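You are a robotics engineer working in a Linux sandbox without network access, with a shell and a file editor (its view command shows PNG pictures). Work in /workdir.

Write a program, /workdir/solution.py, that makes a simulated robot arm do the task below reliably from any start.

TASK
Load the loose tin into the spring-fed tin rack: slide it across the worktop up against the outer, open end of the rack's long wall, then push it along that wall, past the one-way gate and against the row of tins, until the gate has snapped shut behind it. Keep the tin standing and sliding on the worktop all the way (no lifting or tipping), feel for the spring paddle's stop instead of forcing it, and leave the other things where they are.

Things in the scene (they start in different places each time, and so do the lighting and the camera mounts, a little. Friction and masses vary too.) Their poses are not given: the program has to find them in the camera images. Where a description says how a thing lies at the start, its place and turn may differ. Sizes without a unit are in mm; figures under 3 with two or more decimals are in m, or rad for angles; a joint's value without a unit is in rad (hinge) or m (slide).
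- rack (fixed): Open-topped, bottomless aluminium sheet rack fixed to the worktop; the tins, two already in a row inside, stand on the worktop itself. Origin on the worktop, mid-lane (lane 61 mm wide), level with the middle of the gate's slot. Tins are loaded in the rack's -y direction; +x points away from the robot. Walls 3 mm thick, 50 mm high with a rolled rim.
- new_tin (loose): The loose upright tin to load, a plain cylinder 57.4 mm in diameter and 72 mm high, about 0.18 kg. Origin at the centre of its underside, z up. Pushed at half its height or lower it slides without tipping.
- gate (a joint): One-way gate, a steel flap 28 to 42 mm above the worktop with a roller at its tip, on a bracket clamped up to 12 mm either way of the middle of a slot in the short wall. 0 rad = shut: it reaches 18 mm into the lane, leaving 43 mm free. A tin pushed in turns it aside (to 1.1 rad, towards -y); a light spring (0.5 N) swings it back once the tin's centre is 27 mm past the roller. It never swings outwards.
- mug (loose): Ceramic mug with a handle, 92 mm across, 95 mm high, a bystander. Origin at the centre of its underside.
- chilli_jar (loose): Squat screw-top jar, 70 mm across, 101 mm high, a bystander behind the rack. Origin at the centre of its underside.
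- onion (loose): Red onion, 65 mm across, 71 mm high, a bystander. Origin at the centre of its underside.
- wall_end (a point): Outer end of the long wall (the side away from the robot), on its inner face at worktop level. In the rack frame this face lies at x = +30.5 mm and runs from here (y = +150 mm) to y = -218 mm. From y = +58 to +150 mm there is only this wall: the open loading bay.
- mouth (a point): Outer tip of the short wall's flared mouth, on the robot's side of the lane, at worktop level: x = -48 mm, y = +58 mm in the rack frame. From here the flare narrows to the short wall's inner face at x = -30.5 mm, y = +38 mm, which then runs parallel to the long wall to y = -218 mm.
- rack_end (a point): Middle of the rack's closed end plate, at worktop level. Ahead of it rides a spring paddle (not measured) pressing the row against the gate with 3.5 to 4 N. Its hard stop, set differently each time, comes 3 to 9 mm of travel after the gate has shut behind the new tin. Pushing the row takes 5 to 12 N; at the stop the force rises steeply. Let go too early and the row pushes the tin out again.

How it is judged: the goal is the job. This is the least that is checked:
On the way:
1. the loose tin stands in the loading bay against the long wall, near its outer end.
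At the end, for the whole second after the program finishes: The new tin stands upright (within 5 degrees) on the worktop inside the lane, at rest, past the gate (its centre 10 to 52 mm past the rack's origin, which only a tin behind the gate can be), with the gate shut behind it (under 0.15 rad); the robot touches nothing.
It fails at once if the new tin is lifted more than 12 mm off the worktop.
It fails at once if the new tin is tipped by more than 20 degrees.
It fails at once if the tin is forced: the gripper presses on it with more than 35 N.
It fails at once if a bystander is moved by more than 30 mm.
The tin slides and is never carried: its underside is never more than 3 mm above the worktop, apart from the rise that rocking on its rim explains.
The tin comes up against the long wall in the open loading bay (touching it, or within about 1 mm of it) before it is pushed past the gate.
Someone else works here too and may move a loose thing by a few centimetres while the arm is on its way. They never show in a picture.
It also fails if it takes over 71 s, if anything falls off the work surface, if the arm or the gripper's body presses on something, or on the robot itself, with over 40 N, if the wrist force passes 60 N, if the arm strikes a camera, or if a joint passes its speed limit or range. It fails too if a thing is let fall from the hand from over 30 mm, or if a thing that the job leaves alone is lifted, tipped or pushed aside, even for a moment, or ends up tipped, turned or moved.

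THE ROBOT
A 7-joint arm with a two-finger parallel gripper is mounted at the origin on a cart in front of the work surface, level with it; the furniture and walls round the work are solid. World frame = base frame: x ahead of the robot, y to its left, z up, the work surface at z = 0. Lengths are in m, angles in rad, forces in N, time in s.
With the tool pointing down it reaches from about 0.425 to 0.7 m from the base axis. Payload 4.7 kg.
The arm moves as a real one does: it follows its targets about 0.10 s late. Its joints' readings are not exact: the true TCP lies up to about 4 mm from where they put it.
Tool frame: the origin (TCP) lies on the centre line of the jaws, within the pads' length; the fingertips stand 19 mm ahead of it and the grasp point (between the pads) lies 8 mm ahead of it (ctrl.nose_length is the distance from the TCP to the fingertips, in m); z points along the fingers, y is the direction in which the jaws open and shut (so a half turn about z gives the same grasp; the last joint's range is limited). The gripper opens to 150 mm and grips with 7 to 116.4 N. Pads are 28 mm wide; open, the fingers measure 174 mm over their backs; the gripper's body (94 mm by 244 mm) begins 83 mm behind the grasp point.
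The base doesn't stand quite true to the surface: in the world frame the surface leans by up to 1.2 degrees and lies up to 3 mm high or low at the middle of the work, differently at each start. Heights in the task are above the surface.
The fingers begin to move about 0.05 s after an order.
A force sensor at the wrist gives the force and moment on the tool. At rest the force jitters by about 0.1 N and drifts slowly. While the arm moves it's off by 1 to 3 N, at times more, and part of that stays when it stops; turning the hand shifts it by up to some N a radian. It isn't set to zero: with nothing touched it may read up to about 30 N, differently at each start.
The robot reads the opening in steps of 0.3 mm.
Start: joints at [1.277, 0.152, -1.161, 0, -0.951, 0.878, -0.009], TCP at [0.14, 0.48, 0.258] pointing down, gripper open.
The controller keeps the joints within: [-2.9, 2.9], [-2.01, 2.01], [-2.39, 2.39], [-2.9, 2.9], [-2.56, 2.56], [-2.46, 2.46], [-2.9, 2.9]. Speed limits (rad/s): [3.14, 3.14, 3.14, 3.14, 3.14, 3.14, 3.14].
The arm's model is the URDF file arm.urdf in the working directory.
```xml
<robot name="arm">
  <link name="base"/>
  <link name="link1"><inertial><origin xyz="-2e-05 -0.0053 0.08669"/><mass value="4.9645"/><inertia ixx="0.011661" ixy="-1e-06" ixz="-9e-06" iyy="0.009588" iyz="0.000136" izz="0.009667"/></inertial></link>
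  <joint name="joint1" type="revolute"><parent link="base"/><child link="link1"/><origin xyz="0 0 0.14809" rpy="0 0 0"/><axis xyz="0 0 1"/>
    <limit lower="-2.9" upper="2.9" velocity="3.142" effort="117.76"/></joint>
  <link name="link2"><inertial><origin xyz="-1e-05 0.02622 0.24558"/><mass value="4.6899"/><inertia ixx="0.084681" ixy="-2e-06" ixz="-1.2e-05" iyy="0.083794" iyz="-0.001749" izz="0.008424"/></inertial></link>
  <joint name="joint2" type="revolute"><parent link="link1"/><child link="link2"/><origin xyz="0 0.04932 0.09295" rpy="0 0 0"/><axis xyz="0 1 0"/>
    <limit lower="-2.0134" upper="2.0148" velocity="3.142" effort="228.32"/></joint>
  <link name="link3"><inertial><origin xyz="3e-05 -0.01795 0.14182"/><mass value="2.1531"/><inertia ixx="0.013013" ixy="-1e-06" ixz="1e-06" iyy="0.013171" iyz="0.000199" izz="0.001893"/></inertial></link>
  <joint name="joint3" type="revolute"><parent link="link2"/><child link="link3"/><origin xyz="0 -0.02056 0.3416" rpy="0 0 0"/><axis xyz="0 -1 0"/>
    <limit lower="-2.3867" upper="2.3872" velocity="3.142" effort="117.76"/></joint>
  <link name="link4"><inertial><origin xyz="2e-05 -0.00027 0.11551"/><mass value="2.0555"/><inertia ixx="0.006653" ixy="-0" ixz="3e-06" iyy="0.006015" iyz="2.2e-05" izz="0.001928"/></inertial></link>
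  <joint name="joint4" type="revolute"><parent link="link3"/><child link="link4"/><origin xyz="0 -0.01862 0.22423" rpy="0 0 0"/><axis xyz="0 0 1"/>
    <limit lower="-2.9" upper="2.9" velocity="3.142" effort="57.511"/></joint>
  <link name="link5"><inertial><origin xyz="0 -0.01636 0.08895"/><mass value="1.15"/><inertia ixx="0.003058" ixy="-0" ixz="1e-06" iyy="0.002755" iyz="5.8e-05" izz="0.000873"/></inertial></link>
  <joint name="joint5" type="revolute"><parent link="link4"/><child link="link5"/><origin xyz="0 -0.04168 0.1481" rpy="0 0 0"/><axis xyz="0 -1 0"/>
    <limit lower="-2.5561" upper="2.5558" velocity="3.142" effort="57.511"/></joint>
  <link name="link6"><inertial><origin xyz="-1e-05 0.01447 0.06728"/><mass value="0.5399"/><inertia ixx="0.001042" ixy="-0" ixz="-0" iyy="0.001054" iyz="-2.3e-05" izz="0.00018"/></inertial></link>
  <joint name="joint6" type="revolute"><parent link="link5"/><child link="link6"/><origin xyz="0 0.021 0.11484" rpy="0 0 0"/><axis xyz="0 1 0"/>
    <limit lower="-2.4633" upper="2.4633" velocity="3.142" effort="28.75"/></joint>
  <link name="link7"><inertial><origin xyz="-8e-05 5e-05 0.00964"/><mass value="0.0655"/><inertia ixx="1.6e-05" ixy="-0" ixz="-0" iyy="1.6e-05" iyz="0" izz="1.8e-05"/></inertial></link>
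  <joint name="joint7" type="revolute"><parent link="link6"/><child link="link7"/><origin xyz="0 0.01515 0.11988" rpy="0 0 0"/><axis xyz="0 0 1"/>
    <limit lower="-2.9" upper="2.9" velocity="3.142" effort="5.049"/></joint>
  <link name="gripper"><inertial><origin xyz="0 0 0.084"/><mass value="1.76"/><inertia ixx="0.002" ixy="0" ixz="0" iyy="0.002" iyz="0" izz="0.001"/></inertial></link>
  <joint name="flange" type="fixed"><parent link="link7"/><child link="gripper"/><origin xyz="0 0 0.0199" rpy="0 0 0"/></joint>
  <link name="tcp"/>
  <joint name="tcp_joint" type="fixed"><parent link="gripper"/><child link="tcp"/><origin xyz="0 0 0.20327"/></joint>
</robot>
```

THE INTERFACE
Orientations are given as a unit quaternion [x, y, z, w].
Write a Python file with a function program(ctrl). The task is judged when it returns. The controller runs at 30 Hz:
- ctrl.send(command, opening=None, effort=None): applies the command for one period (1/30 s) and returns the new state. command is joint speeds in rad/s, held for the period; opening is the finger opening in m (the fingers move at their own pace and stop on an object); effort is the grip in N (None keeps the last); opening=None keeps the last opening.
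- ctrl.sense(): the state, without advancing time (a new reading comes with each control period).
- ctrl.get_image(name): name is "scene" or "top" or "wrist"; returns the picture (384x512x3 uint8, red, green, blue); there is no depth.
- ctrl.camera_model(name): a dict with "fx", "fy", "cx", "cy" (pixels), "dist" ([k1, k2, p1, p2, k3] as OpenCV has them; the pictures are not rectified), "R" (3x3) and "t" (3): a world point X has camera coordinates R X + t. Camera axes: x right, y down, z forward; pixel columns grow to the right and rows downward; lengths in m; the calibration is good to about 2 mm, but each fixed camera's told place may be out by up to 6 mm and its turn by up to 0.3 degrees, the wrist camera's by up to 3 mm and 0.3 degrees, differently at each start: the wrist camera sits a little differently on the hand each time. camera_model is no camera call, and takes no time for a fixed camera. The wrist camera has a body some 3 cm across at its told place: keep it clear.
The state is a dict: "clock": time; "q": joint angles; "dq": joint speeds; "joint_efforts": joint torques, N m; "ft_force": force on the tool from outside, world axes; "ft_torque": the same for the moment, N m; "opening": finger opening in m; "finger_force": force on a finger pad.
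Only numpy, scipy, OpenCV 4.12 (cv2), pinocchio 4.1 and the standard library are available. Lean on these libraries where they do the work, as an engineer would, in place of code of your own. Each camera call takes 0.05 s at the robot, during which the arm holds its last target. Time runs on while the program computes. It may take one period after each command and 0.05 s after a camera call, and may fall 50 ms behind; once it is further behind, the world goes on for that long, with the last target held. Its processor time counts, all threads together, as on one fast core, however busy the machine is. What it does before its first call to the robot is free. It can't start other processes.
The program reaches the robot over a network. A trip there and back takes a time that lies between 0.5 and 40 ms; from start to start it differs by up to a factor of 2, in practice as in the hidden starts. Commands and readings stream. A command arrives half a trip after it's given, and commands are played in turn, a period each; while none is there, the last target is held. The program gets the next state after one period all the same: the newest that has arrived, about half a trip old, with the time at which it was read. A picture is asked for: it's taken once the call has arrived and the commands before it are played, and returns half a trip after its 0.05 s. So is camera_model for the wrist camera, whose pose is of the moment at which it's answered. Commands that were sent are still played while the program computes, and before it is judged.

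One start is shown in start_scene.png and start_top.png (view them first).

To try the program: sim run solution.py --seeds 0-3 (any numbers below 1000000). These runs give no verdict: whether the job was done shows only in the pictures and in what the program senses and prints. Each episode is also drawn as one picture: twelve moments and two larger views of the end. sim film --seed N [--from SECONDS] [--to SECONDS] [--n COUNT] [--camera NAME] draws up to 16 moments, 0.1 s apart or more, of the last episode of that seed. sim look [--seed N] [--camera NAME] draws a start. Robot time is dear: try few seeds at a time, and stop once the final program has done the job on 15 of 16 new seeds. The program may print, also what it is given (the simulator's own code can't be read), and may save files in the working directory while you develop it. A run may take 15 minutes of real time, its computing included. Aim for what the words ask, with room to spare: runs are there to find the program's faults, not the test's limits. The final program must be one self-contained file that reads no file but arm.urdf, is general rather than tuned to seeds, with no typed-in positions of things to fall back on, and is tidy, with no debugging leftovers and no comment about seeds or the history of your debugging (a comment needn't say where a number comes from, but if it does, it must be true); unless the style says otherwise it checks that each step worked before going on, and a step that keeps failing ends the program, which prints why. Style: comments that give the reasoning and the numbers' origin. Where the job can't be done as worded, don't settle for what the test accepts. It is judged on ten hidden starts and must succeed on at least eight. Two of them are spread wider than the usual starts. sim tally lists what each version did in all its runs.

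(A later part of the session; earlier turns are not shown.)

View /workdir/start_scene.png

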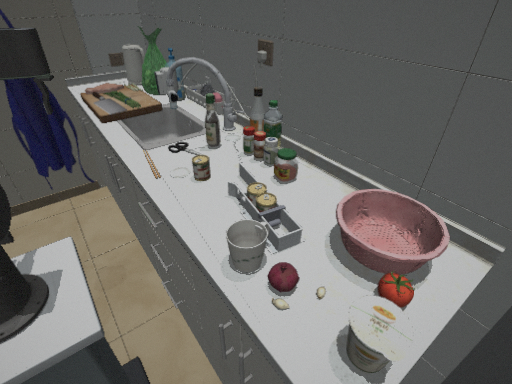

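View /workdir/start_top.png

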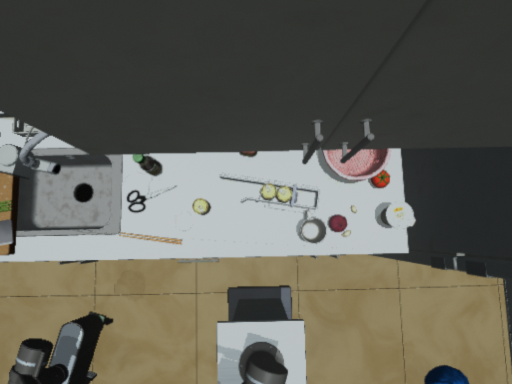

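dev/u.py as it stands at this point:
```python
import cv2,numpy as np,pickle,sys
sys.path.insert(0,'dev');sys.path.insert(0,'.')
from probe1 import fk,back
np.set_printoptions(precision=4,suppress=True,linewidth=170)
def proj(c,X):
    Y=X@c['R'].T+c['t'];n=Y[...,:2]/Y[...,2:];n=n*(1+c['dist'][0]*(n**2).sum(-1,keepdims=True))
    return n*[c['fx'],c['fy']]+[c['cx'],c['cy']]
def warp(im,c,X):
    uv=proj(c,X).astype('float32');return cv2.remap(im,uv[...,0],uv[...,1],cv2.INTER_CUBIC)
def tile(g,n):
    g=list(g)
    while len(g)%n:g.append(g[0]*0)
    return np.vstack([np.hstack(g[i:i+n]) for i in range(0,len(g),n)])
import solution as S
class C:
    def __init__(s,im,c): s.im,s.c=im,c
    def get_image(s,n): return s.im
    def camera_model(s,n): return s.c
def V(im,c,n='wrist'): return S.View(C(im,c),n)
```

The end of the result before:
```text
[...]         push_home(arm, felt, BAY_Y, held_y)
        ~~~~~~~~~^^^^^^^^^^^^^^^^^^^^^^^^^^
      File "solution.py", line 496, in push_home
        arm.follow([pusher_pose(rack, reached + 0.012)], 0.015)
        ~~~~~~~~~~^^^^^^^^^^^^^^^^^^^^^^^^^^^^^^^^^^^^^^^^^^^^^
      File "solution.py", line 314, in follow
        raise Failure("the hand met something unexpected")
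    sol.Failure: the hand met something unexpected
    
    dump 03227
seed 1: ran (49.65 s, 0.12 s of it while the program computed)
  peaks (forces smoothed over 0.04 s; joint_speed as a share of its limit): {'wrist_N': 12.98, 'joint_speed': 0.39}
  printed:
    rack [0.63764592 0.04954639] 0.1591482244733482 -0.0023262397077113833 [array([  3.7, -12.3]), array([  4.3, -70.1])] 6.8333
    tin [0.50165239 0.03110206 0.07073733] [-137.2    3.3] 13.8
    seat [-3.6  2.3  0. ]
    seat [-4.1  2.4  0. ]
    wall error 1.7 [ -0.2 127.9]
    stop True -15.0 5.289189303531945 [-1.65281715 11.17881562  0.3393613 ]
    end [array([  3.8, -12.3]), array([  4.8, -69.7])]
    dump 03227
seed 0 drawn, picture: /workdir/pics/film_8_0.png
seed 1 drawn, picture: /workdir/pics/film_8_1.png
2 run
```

```bash
cd /workdir; wc solution.py; sed -i "s/\['fx'\]\*1e5/['t'][1]*1e7/" dev/rec.py; cat > dev/show.py <<'E'
from u import *
log,ims=pickle.load(open(f'dev/r_{sys.argv[1]}.pkl','rb'))
cv2.imwrite('dev/m.png',tile([i[1] for i in ims],3)[...,::-1])
t0=float(sys.argv[2]);t1=float(sys.argv[3]);st=int(sys.argv[4]);f0=None
np.set_printoptions(precision=1)
for i in range(3,len(log),st):
    p,s=log[i]
    if t0<s['clock']<t1:
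        if f0 is None:f0=s['ft_force']
        tip=fk(s['q']).act(np.array([0,0,.019]))
        print('%.2f'%s['clock'],tip*1e3,(tip-log[i-3][0][:3])*1e3,'%.2f'%p[3],s['ft_force']-f0)
E
python3 dev/show.py 03227 13 46 6
```

View /workdir/dev/m.png

View /workdir/pics/film_8_1.png

```text
  514  3320 24338 solution.py
13.13 [481.5 -18.5  58.1] [ 0.2 -1.2  0.5] 1.17 [0. 0. 0.]
13.33 [481.4 -18.7  42. ] [ 0.1 -1.5  0.4] 1.17 [ 0.4 -0.6 -1.2]
13.53 [481.  -18.4  28.7] [-0.2 -1.2  0.4] 1.17 [-0.6 -0.7 -1.8]
13.73 [481.5 -17.5  25.1] [ 0.2 -0.2  0.3] 1.17 [-0.3 -0.8 -1.2]
13.93 [481.6 -17.3  25. ] [ 0.3 -0.   0.3] 1.17 [-0.3 -0.7 -1.1]
14.13 [481.6 -16.6  24.8] [0.1 0.1 0.1] 1.17 [ 0.2 -1.  -1.1]
14.33 [480.9 -13.1  23.1] [-2.1  0.2 -1.7] 1.17 [-0.7 -1.2 -1. ]
14.53 [480.9  -9.2  21.9] [-3.6  0.4 -2.9] 1.17 [-1.  -0.5 -1.9]
14.73 [485.   -5.7  23.9] [-1.   0.2 -0.8] 1.17 [-0.7 -0.8 -1. ]
14.93 [487.4  -2.2  24.5] [-0.2  0.1 -0.2] 1.17 [-0.6 -0.9 -1.3]
15.13 [488.4  -0.5  24.7] [0.1 0.2 0. ] 1.17 [-0.4 -1.4 -1.2]
15.33 [488.5  -0.5  24.8] [0.2 0.2 0.1] 1.17 [-0.6 -1.4 -1.4]
15.53 [489.2   0.2  24.9] [ 0.4 -0.4  0.2] 1.17 [-1.1 -2.4 -1.2]
15.73 [492.2   7.7  24.8] [0.4 0.  0.2] 1.17 [-0.7 -0.7 -1.8]
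15.93 [495.8  16.4  24.8] [0.5 0.4 0.2] 1.17 [-0.5 -1.1 -0.7]
16.13 [499.5  24.9  24.7] [0.7 0.6 0.2] 1.17 [-1.4 -1.6 -1.6]
16.33 [503.2  32.7  24.7] [0.9 0.1 0.2] 1.17 [-0.4 -1.3 -0.8]
16.53 [507.   40.9  24.7] [1.3 0.  0.2] 1.17 [-1.  -1.  -1.7]
16.73 [510.4  49.2  24.5] [ 1.1 -0.   0.2] 1.17 [-0.1 -0.7 -1.3]
16.93 [513.2  57.4  24.5] [ 0.4 -0.1  0.2] 1.17 [-0.1 -1.3 -0.6]
17.13 [516.5  65.7  24.4] [ 0.2 -0.1  0.2] 1.17 [-0.8 -0.8 -1.1]
17.33 [519.9  74.   24.3] [ 0.1 -0.1  0.1] 1.17 [-0.8 -2.  -2.1]
17.53 [521.7  81.8  24.3] [-0.3 -0.1  0.1] 1.10 [ 0.5 -0.6 -1.1]
17.73 [520.5  88.3  24.2] [-0.5 -0.   0.1] 1.00 [-0.1 -0.2 -0.8]
17.93 [519.5  94.5  24.3] [-0.6 -0.   0.2] 0.89 [-0.5 -0.3 -1.7]
18.13 [520.3 101.   24.8] [0.3 0.1 0.7] 0.79 [-1.  -0.8 -0.9]
18.33 [520.4 107.3  24.9] [-0.1  0.1  0.8] 0.69 [ 0.4 -1.1 -1.4]
18.53 [520.  112.6  24. ] [-3.4 -0.5 -0. ] 0.66 [-2.2 -1.7  0.4]
18.73 [528.4 118.5  23.7] [-1.8 -0.2 -0.3] 0.66 [-1.2 -2.1 -1. ]
18.93 [537.7 124.3  23.9] [0.4 0.1 0.1] 0.66 [-0.9 -1.7 -0.9]
19.13 [547.  130.3  24.2] [2.7 0.5 0.4] 0.66 [-0.7 -2.  -1.8]
19.33 [552.5 135.5  24.1] [1.1 0.1 0.3] 0.66 [-1.4 -1.8 -0.6]
19.53 [558.9 140.9  23.9] [0.5 0.  0.2] 0.65 [-1.  -2.1 -0.8]
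19.73 [562.9 146.1  23.8] [ 0.3 -0.1  0.2] 0.56 [-1.  -1.8 -0.8]
19.93 [561.6 151.1  23.8] [0.3 0.1 0.1] 0.43 [-1.4 -1.6 -1.4]
20.13 [560.1 156.1  23.8] [0.6 0.2 0.1] 0.29 [-2.1 -0.7 -0.5]
20.33 [558.8 160.9  23.8] [0.9 0.3 0.2] 0.18 [-1.3 -1.5 -1.2]
20.53 [557.6 164.9  23.9] [0.6 1.8 0.2] 0.16 [-1.2 -0.9 -0.6]
20.73 [556.3 167.1  23.8] [-0.7  3.9  0.1] 0.16 [-1.4 -1.1 -0.7]
20.93 [555.7 168.1  23.8] [-1.6  4.9  0.1] 0.16 [-1.6  0.4 -1.2]
21.13 [557.6 164.6  23.5] [-2.9  0.8 -0.2] 0.16 [-1.6 -0.5 -1.6]
21.33 [564.6 164.6  23.8] [0.2 0.2 0.2] 0.16 [-1.2 -0.7 -1.4]
21.53 [569.6 165.3  24. ] [1.2 0.2 0.3] 0.16 [-2.4 -0.8 -0.8]
21.73 [572.1 165.6  23.9] [0.6 0.1 0.2] 0.16 [-1.6 -1.3 -0.4]
21.93 [572.1 165.6  23.9] [0.4 0.1 0.2] 0.16 [-1.7 -0.8 -0.9]
22.13 [572.1 165.6  23.9] [0.3 0.  0.2] 0.16 [-1.4 -0.7 -1. ]
22.40 [572.  165.6  23.9] [0.3 0.  0.2] 0.16 [-1.6 -0.7 -0.9]
22.60 [571.9 165.6  23.7] [-0. -0. -0.] 0.16 [-1.6 -0.6 -0.9]
22.80 [573.  165.9  23.7] [-0.1  0.1  0. ] 0.16 [-1.9 -0.7 -1. ]
23.00 [574.5 166.3  23.7] [-0.1  0.3  0. ] 0.16 [-1.6 -0.8 -1. ]
23.20 [576.  166.3  23.7] [0.1 0.1 0.1] 0.16 [-1.4 -0.6 -1.3]
23.40 [577.4 166.4  23.8] [ 0.1 -0.1  0.1] 0.16 [-1.6 -1.1 -1.3]
23.60 [578.8 166.6  23.8] [ 0.1 -0.   0.1] 0.16 [-1.6 -0.9 -1.2]
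23.80 [580.2 166.9  23.8] [ 0.1 -0.   0.1] 0.16 [-1.5 -1.1 -1.3]
24.00 [581.5 167.1  23.8] [ 0.1 -0.   0.1] 0.16 [-1.4 -0.2 -1.4]
24.20 [582.9 167.3  23.8] [ 0.  -0.   0.1] 0.16 [-1.7 -0.9 -1.1]
24.40 [583.1 167.3  23.6] [-1.1 -0.3 -0.1] 0.16 [-4.  -1.2  0.1]
24.60 [583.3 167.3  23.4] [-2.3 -0.5 -0.2] 0.16 [-7.6 -1.6  2.6]
24.80 [583.3 167.3  23.4] [-2.7 -0.6 -0.2] 0.16 [-7.9 -1.6  3. ]
25.07 [583.3 167.3  23.4] [-2.7 -0.6 -0.2] 0.16 [-7.9 -1.8  3.1]
25.27 [583.3 167.3  23.4] [-2.7 -0.6 -0.2] 0.16 [-7.8 -1.9  3.3]
25.47 [583.1 167.2  23.6] [ 0.5 -0.1 -0. ] 0.16 [-2.6 -0.8 -1.1]
25.67 [575.2 164.8  23.9] [ 2.  -1.   0.2] 0.16 [-0.9 -1.3 -1.4]
25.87 [564.8 163.1  24. ] [ 1.4 -1.1  0.4] 0.16 [-1.1 -0.3 -1.2]
26.07 [558.6 163.1  24.1] [ 0.9 -0.2  0.4] 0.16 [-0.9 -1.1 -0.9]
26.27 [558.  163.4  23.9] [0.7 0.1 0.2] 0.16 [-1.1 -1.1 -1.2]
26.47 [557.9 163.5  23.8] [0.6 0.2 0.2] 0.16 [-1.2 -0.8 -1.4]
26.67 [557.9 163.5  23.8] [0.5 0.2 0.2] 0.16 [-1.2 -1.  -1. ]
26.87 [557.7 164.1  23.8] [ 0.5 -0.4  0.2] 0.24 [-1.5 -1.1 -0.9]
27.07 [558.1 168.9  23.7] [ 1.3 -2.3  0.1] 0.43 [-1.9 -0.5 -0.4]
27.27 [558.3 177.9  23.8] [ 1.2 -2.3  0.1] 0.62 [-1.3 -1.1 -0.5]
27.47 [559.9 186.9  23.7] [ 1.2 -2.2  0.1] 0.82 [-1.4 -1.  -2.1]
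27.67 [562.4 196.7  23.7] [ 0.9 -1.   0. ] 1.02 [ 0.2 -1.9 -0.4]
27.87 [565.9 206.4  23.7] [ 0.3  0.5 -0. ] 1.22 [-1.7 -1.  -1.7]
28.07 [571.  213.9  23.6] [ 0.3  0.5 -0. ] 1.41 [ 0.4 -0.9 -1.1]
28.27 [577.1 220.8  23.6] [ 0.3  0.6 -0.1] 1.61 [-0.4 -1.5 -1.2]
28.47 [584.  226.6  23.6] [ 0.3  0.7 -0.1] 1.81 [ 1.2 -0.8 -0.6]
28.67 [591.2 231.3  23.6] [ 0.2  0.8 -0.1] 1.96 [ 0.3 -0.6 -1.1]
28.87 [594.8 233.3  23.6] [ 0.1  0.8 -0.1] 1.99 [ 0.6 -0.  -0.7]
29.07 [595.3 233.   23.8] [0.3 0.4 0.2] 1.99 [ 0.4  0.  -1.2]
29.27 [595.4 232.9  23.7] [0.5 0.3 0. ] 1.99 [ 0.1 -0.2 -1.2]
29.47 [595.4 232.9  23.7] [0.5 0.2 0. ] 1.99 [ 0.1 -0.1 -1.2]
29.67 [595.4 232.8  23.7] [0.4 0.3 0.1] 1.99 [ 0.3  0.1 -1.1]
29.87 [596.  231.4  23.8] [-0.5  2.4  0.1] 1.99 [ 0.3  0.6 -0.1]
30.07 [598.8 224.8  23.8] [-0.1  1.2  0.1] 1.99 [ 0.3  0.  -0.6]
30.27 [601.5 218.4  23.8] [0.1 0.3 0.1] 1.99 [ 0.5 -0.2 -1. ]
30.47 [603.8 212.7  23.7] [0.1 0.1 0.1] 1.99 [ 0.8 -0.3 -1.2]
30.67 [605.6 207.2  23.7] [0.8 0.5 0. ] 1.99 [-0.4  0.9 -1. ]
30.87 [606.3 201.1  23.3] [ 0.5  0.3 -0.4] 1.99 [-0.5 -0.3 -0.5]
31.07 [606.6 194.9  23.3] [-0.1  0.  -0.4] 1.99 [-0.   0.3 -1.3]
31.27 [607.8 189.   23.6] [ 0.1  0.1 -0. ] 1.99 [ 0.3  0.4 -1.1]
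31.47 [608.9 183.1  23.8] [0.3 0.1 0.1] 1.99 [-0.3  0.3 -1.2]
31.67 [609.9 177.2  23.8] [0.3 0.1 0.1] 1.99 [ 0.  -0.1 -2.1]
31.87 [610.9 171.3  23.8] [0.4 0.1 0.1] 1.99 [-0.   0.  -0.9]
32.07 [612.2 165.4  23.8] [0.4 0.1 0.1] 1.98 [-0.1  0.1 -2. ]
32.27 [613.7 159.7  23.8] [-0.1 -0.   0.1] 1.96 [-0.8  0.1 -1.1]
32.47 [615.6 154.2  23.9] [-0.9 -0.2  0.3] 1.93 [-1.2 -0.  -1.5]
32.67 [621.3 149.9  24.5] [1.7 0.5 0.8] 1.90 [-0.   0.1 -1.2]
32.87 [623.9 144.9  24. ] [0.8 0.3 0.3] 1.87 [-0.   0.5 -0.2]
33.07 [625.4 142.3  23.8] [0.6 0.1 0.1] 1.87 [-0.4  0.2 -0.7]
33.27 [625.4 142.2  23.8] [0.5 0.2 0.1] 1.87 [-0.2 -0.  -0.9]
33.47 [625.5 142.   23.8] [0.3 0.4 0.1] 1.85 [-0.3  0.6 -0.8]
33.67 [627.4 139.   23.8] [0.3 0.2 0.1] 1.84 [-0.2  0.6 -0.7]
33.87 [629.3 135.8  23.8] [0.4 0.1 0.1] 1.82 [-0.2  0.4 -0.9]
34.07 [630.7 132.9  23.7] [0.2 0.4 0.1] 1.81 [-0.8  1.5 -0.7]
34.27 [632.9 131.   23.8] [0.9 1.7 0.1] 1.80 [-1.1  4.3 -1.2]
34.47 [634.4 127.4  23.8] [1.4 1.6 0.1] 1.79 [-1.   4.7 -1.1]
34.67 [635.2 123.9  23.8] [1.3 1.6 0.1] 1.79 [-1.1  4.9 -1.1]
34.87 [635.9 120.4  23.8] [1.3 1.6 0.1] 1.79 [-0.6  4.9 -1.8]
35.07 [636.5 116.9  23.8] [1.4 1.6 0.1] 1.79 [-0.4  5.1 -1.2]
35.27 [637.4 113.4  23.8] [1.7 1.7 0.1] 1.79 [-0.8  5.3 -1.4]
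35.47 [639.1 110.   23.8] [2.8 1.9 0.1] 1.79 [-0.7  5.5 -0.7]
35.67 [639.9 106.5  23.8] [3.1 1.9 0.1] 1.79 [-0.3  5.5 -0.9]
35.87 [640.5 103.   23.8] [3.1 1.9 0.1] 1.79 [-0.9  5.7 -1.1]
36.07 [641.   99.4  23.8] [3.1 1.9 0.1] 1.79 [-0.8  5.6 -1.2]
36.27 [641.6  95.8  23.8] [3.  1.8 0.1] 1.79 [-1.2  5.4 -1.1]
36.47 [642.1  92.1  23.8] [3.  1.8 0.1] 1.79 [-0.9  4.7 -1. ]
36.67 [642.5  88.6  23.7] [2.9 1.7 0.1] 1.79 [-0.5  4.8 -0.9]
36.87 [642.8  87.1  23.8] [2.9 1.5 0.1] 1.79 [-0.4  4.8 -1.3]
37.07 [642.8  87.1  23.7] [2.9 1.5 0.1] 1.79 [-0.6  5.  -1.3]
37.27 [642.8  86.7  23.7] [2.9 1.7 0.1] 1.79 [-0.9  5.2 -1.2]
37.47 [643.   85.4  23.7] [2.8 1.6 0.1] 1.79 [-0.5  4.9 -1.2]
37.67 [643.1  84.2  23.7] [2.8 1.5 0.1] 1.79 [-0.4  5.  -1.5]
37.87 [643.3  83.   23.7] [2.8 1.5 0.1] 1.79 [-0.7  4.7 -1.7]
38.07 [643.4  81.8  23.7] [2.7 1.5 0.1] 1.79 [-0.7  5.2 -1.8]
38.27 [643.6  80.5  23.7] [2.7 1.4 0.1] 1.79 [-0.3  4.9 -1.7]
38.47 [643.7  79.3  23.7] [2.6 1.4 0. ] 1.79 [-0.6  4.9 -1.7]
38.67 [643.9  78.1  23.7] [2.6 1.4 0. ] 1.79 [-0.3  4.9 -1.7]
38.87 [644.   76.9  23.7] [2.6 1.3 0. ] 1.79 [-0.3  4.8 -2.2]
39.07 [644.2  75.7  23.7] [2.5 1.3 0. ] 1.79 [-0.4  4.7 -1.9]
39.27 [644.4  74.4  23.7] [2.5 1.2 0. ] 1.79 [-0.5  4.7 -1.7]
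39.47 [644.3  73.1  23.7] [2.3 1.1 0. ] 1.79 [-0.9  5.3 -1.8]
39.67 [642.5  71.5  23.7] [0.3 0.7 0. ] 1.79 [-0.8  4.9 -1.7]
39.87 [642.3  70.3  23.7] [-0.2  0.6  0. ] 1.79 [-1.3  4.6 -1.3]
40.07 [642.   69.1  23.7] [-0.7  0.6  0. ] 1.79 [-1.   4.6 -1.7]
40.27 [642.1  67.9  23.7] [-0.7  0.6  0. ] 1.79 [-0.6  5.1 -1.6]
40.47 [642.3  66.7  23.7] [-0.7  0.7  0. ] 1.79 [-0.8  5.2 -1.6]
40.67 [642.3  66.1  23.7] [-0.9  1.2  0. ] 1.79 [-1.1  7.  -1.5]
40.87 [642.3  66.   23.7] [-1.   2.3  0.1] 1.79 [-1.4  9.4 -1.1]
41.07 [642.4  65.9  23.7] [-1.2  3.4  0.1] 1.79 [-1.7 12.1 -0.8]
41.27 [642.4  65.9  23.7] [-1.3  3.7  0.1] 1.79 [-1.9 12.4 -0.7]
41.47 [642.4  65.9  23.7] [-1.   1.9  0.1] 1.79 [-2.1 12.3 -0.3]
41.67 [642.4  66.   23.7] [-0.5 -0.9  0. ] 1.79 [-1.2  9.  -1.5]
41.87 [642.3  66.5  23.7] [-0.1 -3.4  0. ] 1.79 [-0.2  1.2 -1.5]
42.07 [642.3  70.9  23.7] [ 0.3 -1.9  0. ] 1.79 [-0.1  1.9 -1.6]
42.27 [641.1  74.9  23.3] [-0.3 -0.9 -0.4] 1.79 [-0.1  0.2 -0.3]
42.47 [641.   77.2  23.5] [-0.1 -0.5 -0.2] 1.79 [ 0.  -0.1 -1.1]
42.67 [641.1  77.6  23.7] [ 0.  -0.2 -0. ] 1.79 [-0.5 -0.1 -0.8]
42.87 [641.4  78.4  23.8] [ 0.4 -0.1  0.2] 1.79 [-0.1 -1.  -1.6]
43.07 [640.9  82.6  23.9] [ 0.9 -2.2  0.2] 1.79 [-0.2 -1.6 -0.9]
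43.27 [639.9  90.4  23.9] [ 1.  -1.5  0.2] 1.79 [ 0.1 -0.5 -0.9]
43.47 [638.9  97.   23.9] [0.3 3.5 0.2] 1.79 [-0.4  1.2 -1. ]
43.67 [639.4  93.6  23.9] [0.8 0.1 0.2] 1.79 [ 0.2 -0.8 -0.9]
43.87 [639.2  93.6  24. ] [ 0.6 -0.  -1.4] 1.79 [ 0.6 -0.4 -1.4]
44.07 [636.1  92.9  33.6] [-2.5 -0.7 -3.8] 1.79 [-0.5 -1.  -1.2]
44.27 [638.9  93.2  59.1] [ 0.3 -0.4 -0.6] 1.79 [-2.2 -0.6 -0.7]
44.47 [639.1  93.1  83.5] [ 0.5 -0.5 -0.2] 1.79 [ 0.3  0.1 -0.8]
44.67 [639.3  93.  107. ] [ 0.7 -0.5 -0.2] 1.79 [-0.7 -0.6 -1.3]
44.87 [639.5  93.  123.8] [ 0.9 -0.5  0. ] 1.79 [ 0.8 -1.2 -0.7]
45.07 [639.   92.9 127.6] [ 0.4 -0.6  0.1] 1.79 [-0.  -0.5 -0.7]
45.27 [638.9  93.  127.8] [ 0.3 -0.6  0.1] 1.79 [-0.  -0.5 -1. ]
45.47 [638.9  92.9 127.8] [ 0.4 -0.6  0.1] 1.78 [ 0.  -0.3 -0.7]
45.67 [639.   93.4 128.6] [1.3 0.7 1. ] 1.75 [ 0.  -0.9 -1.6]
45.87 [637.2  93.9 131.9] [3.2 4.2 4.2] 1.63 [ 0.4 -1.1 -0.9]
```

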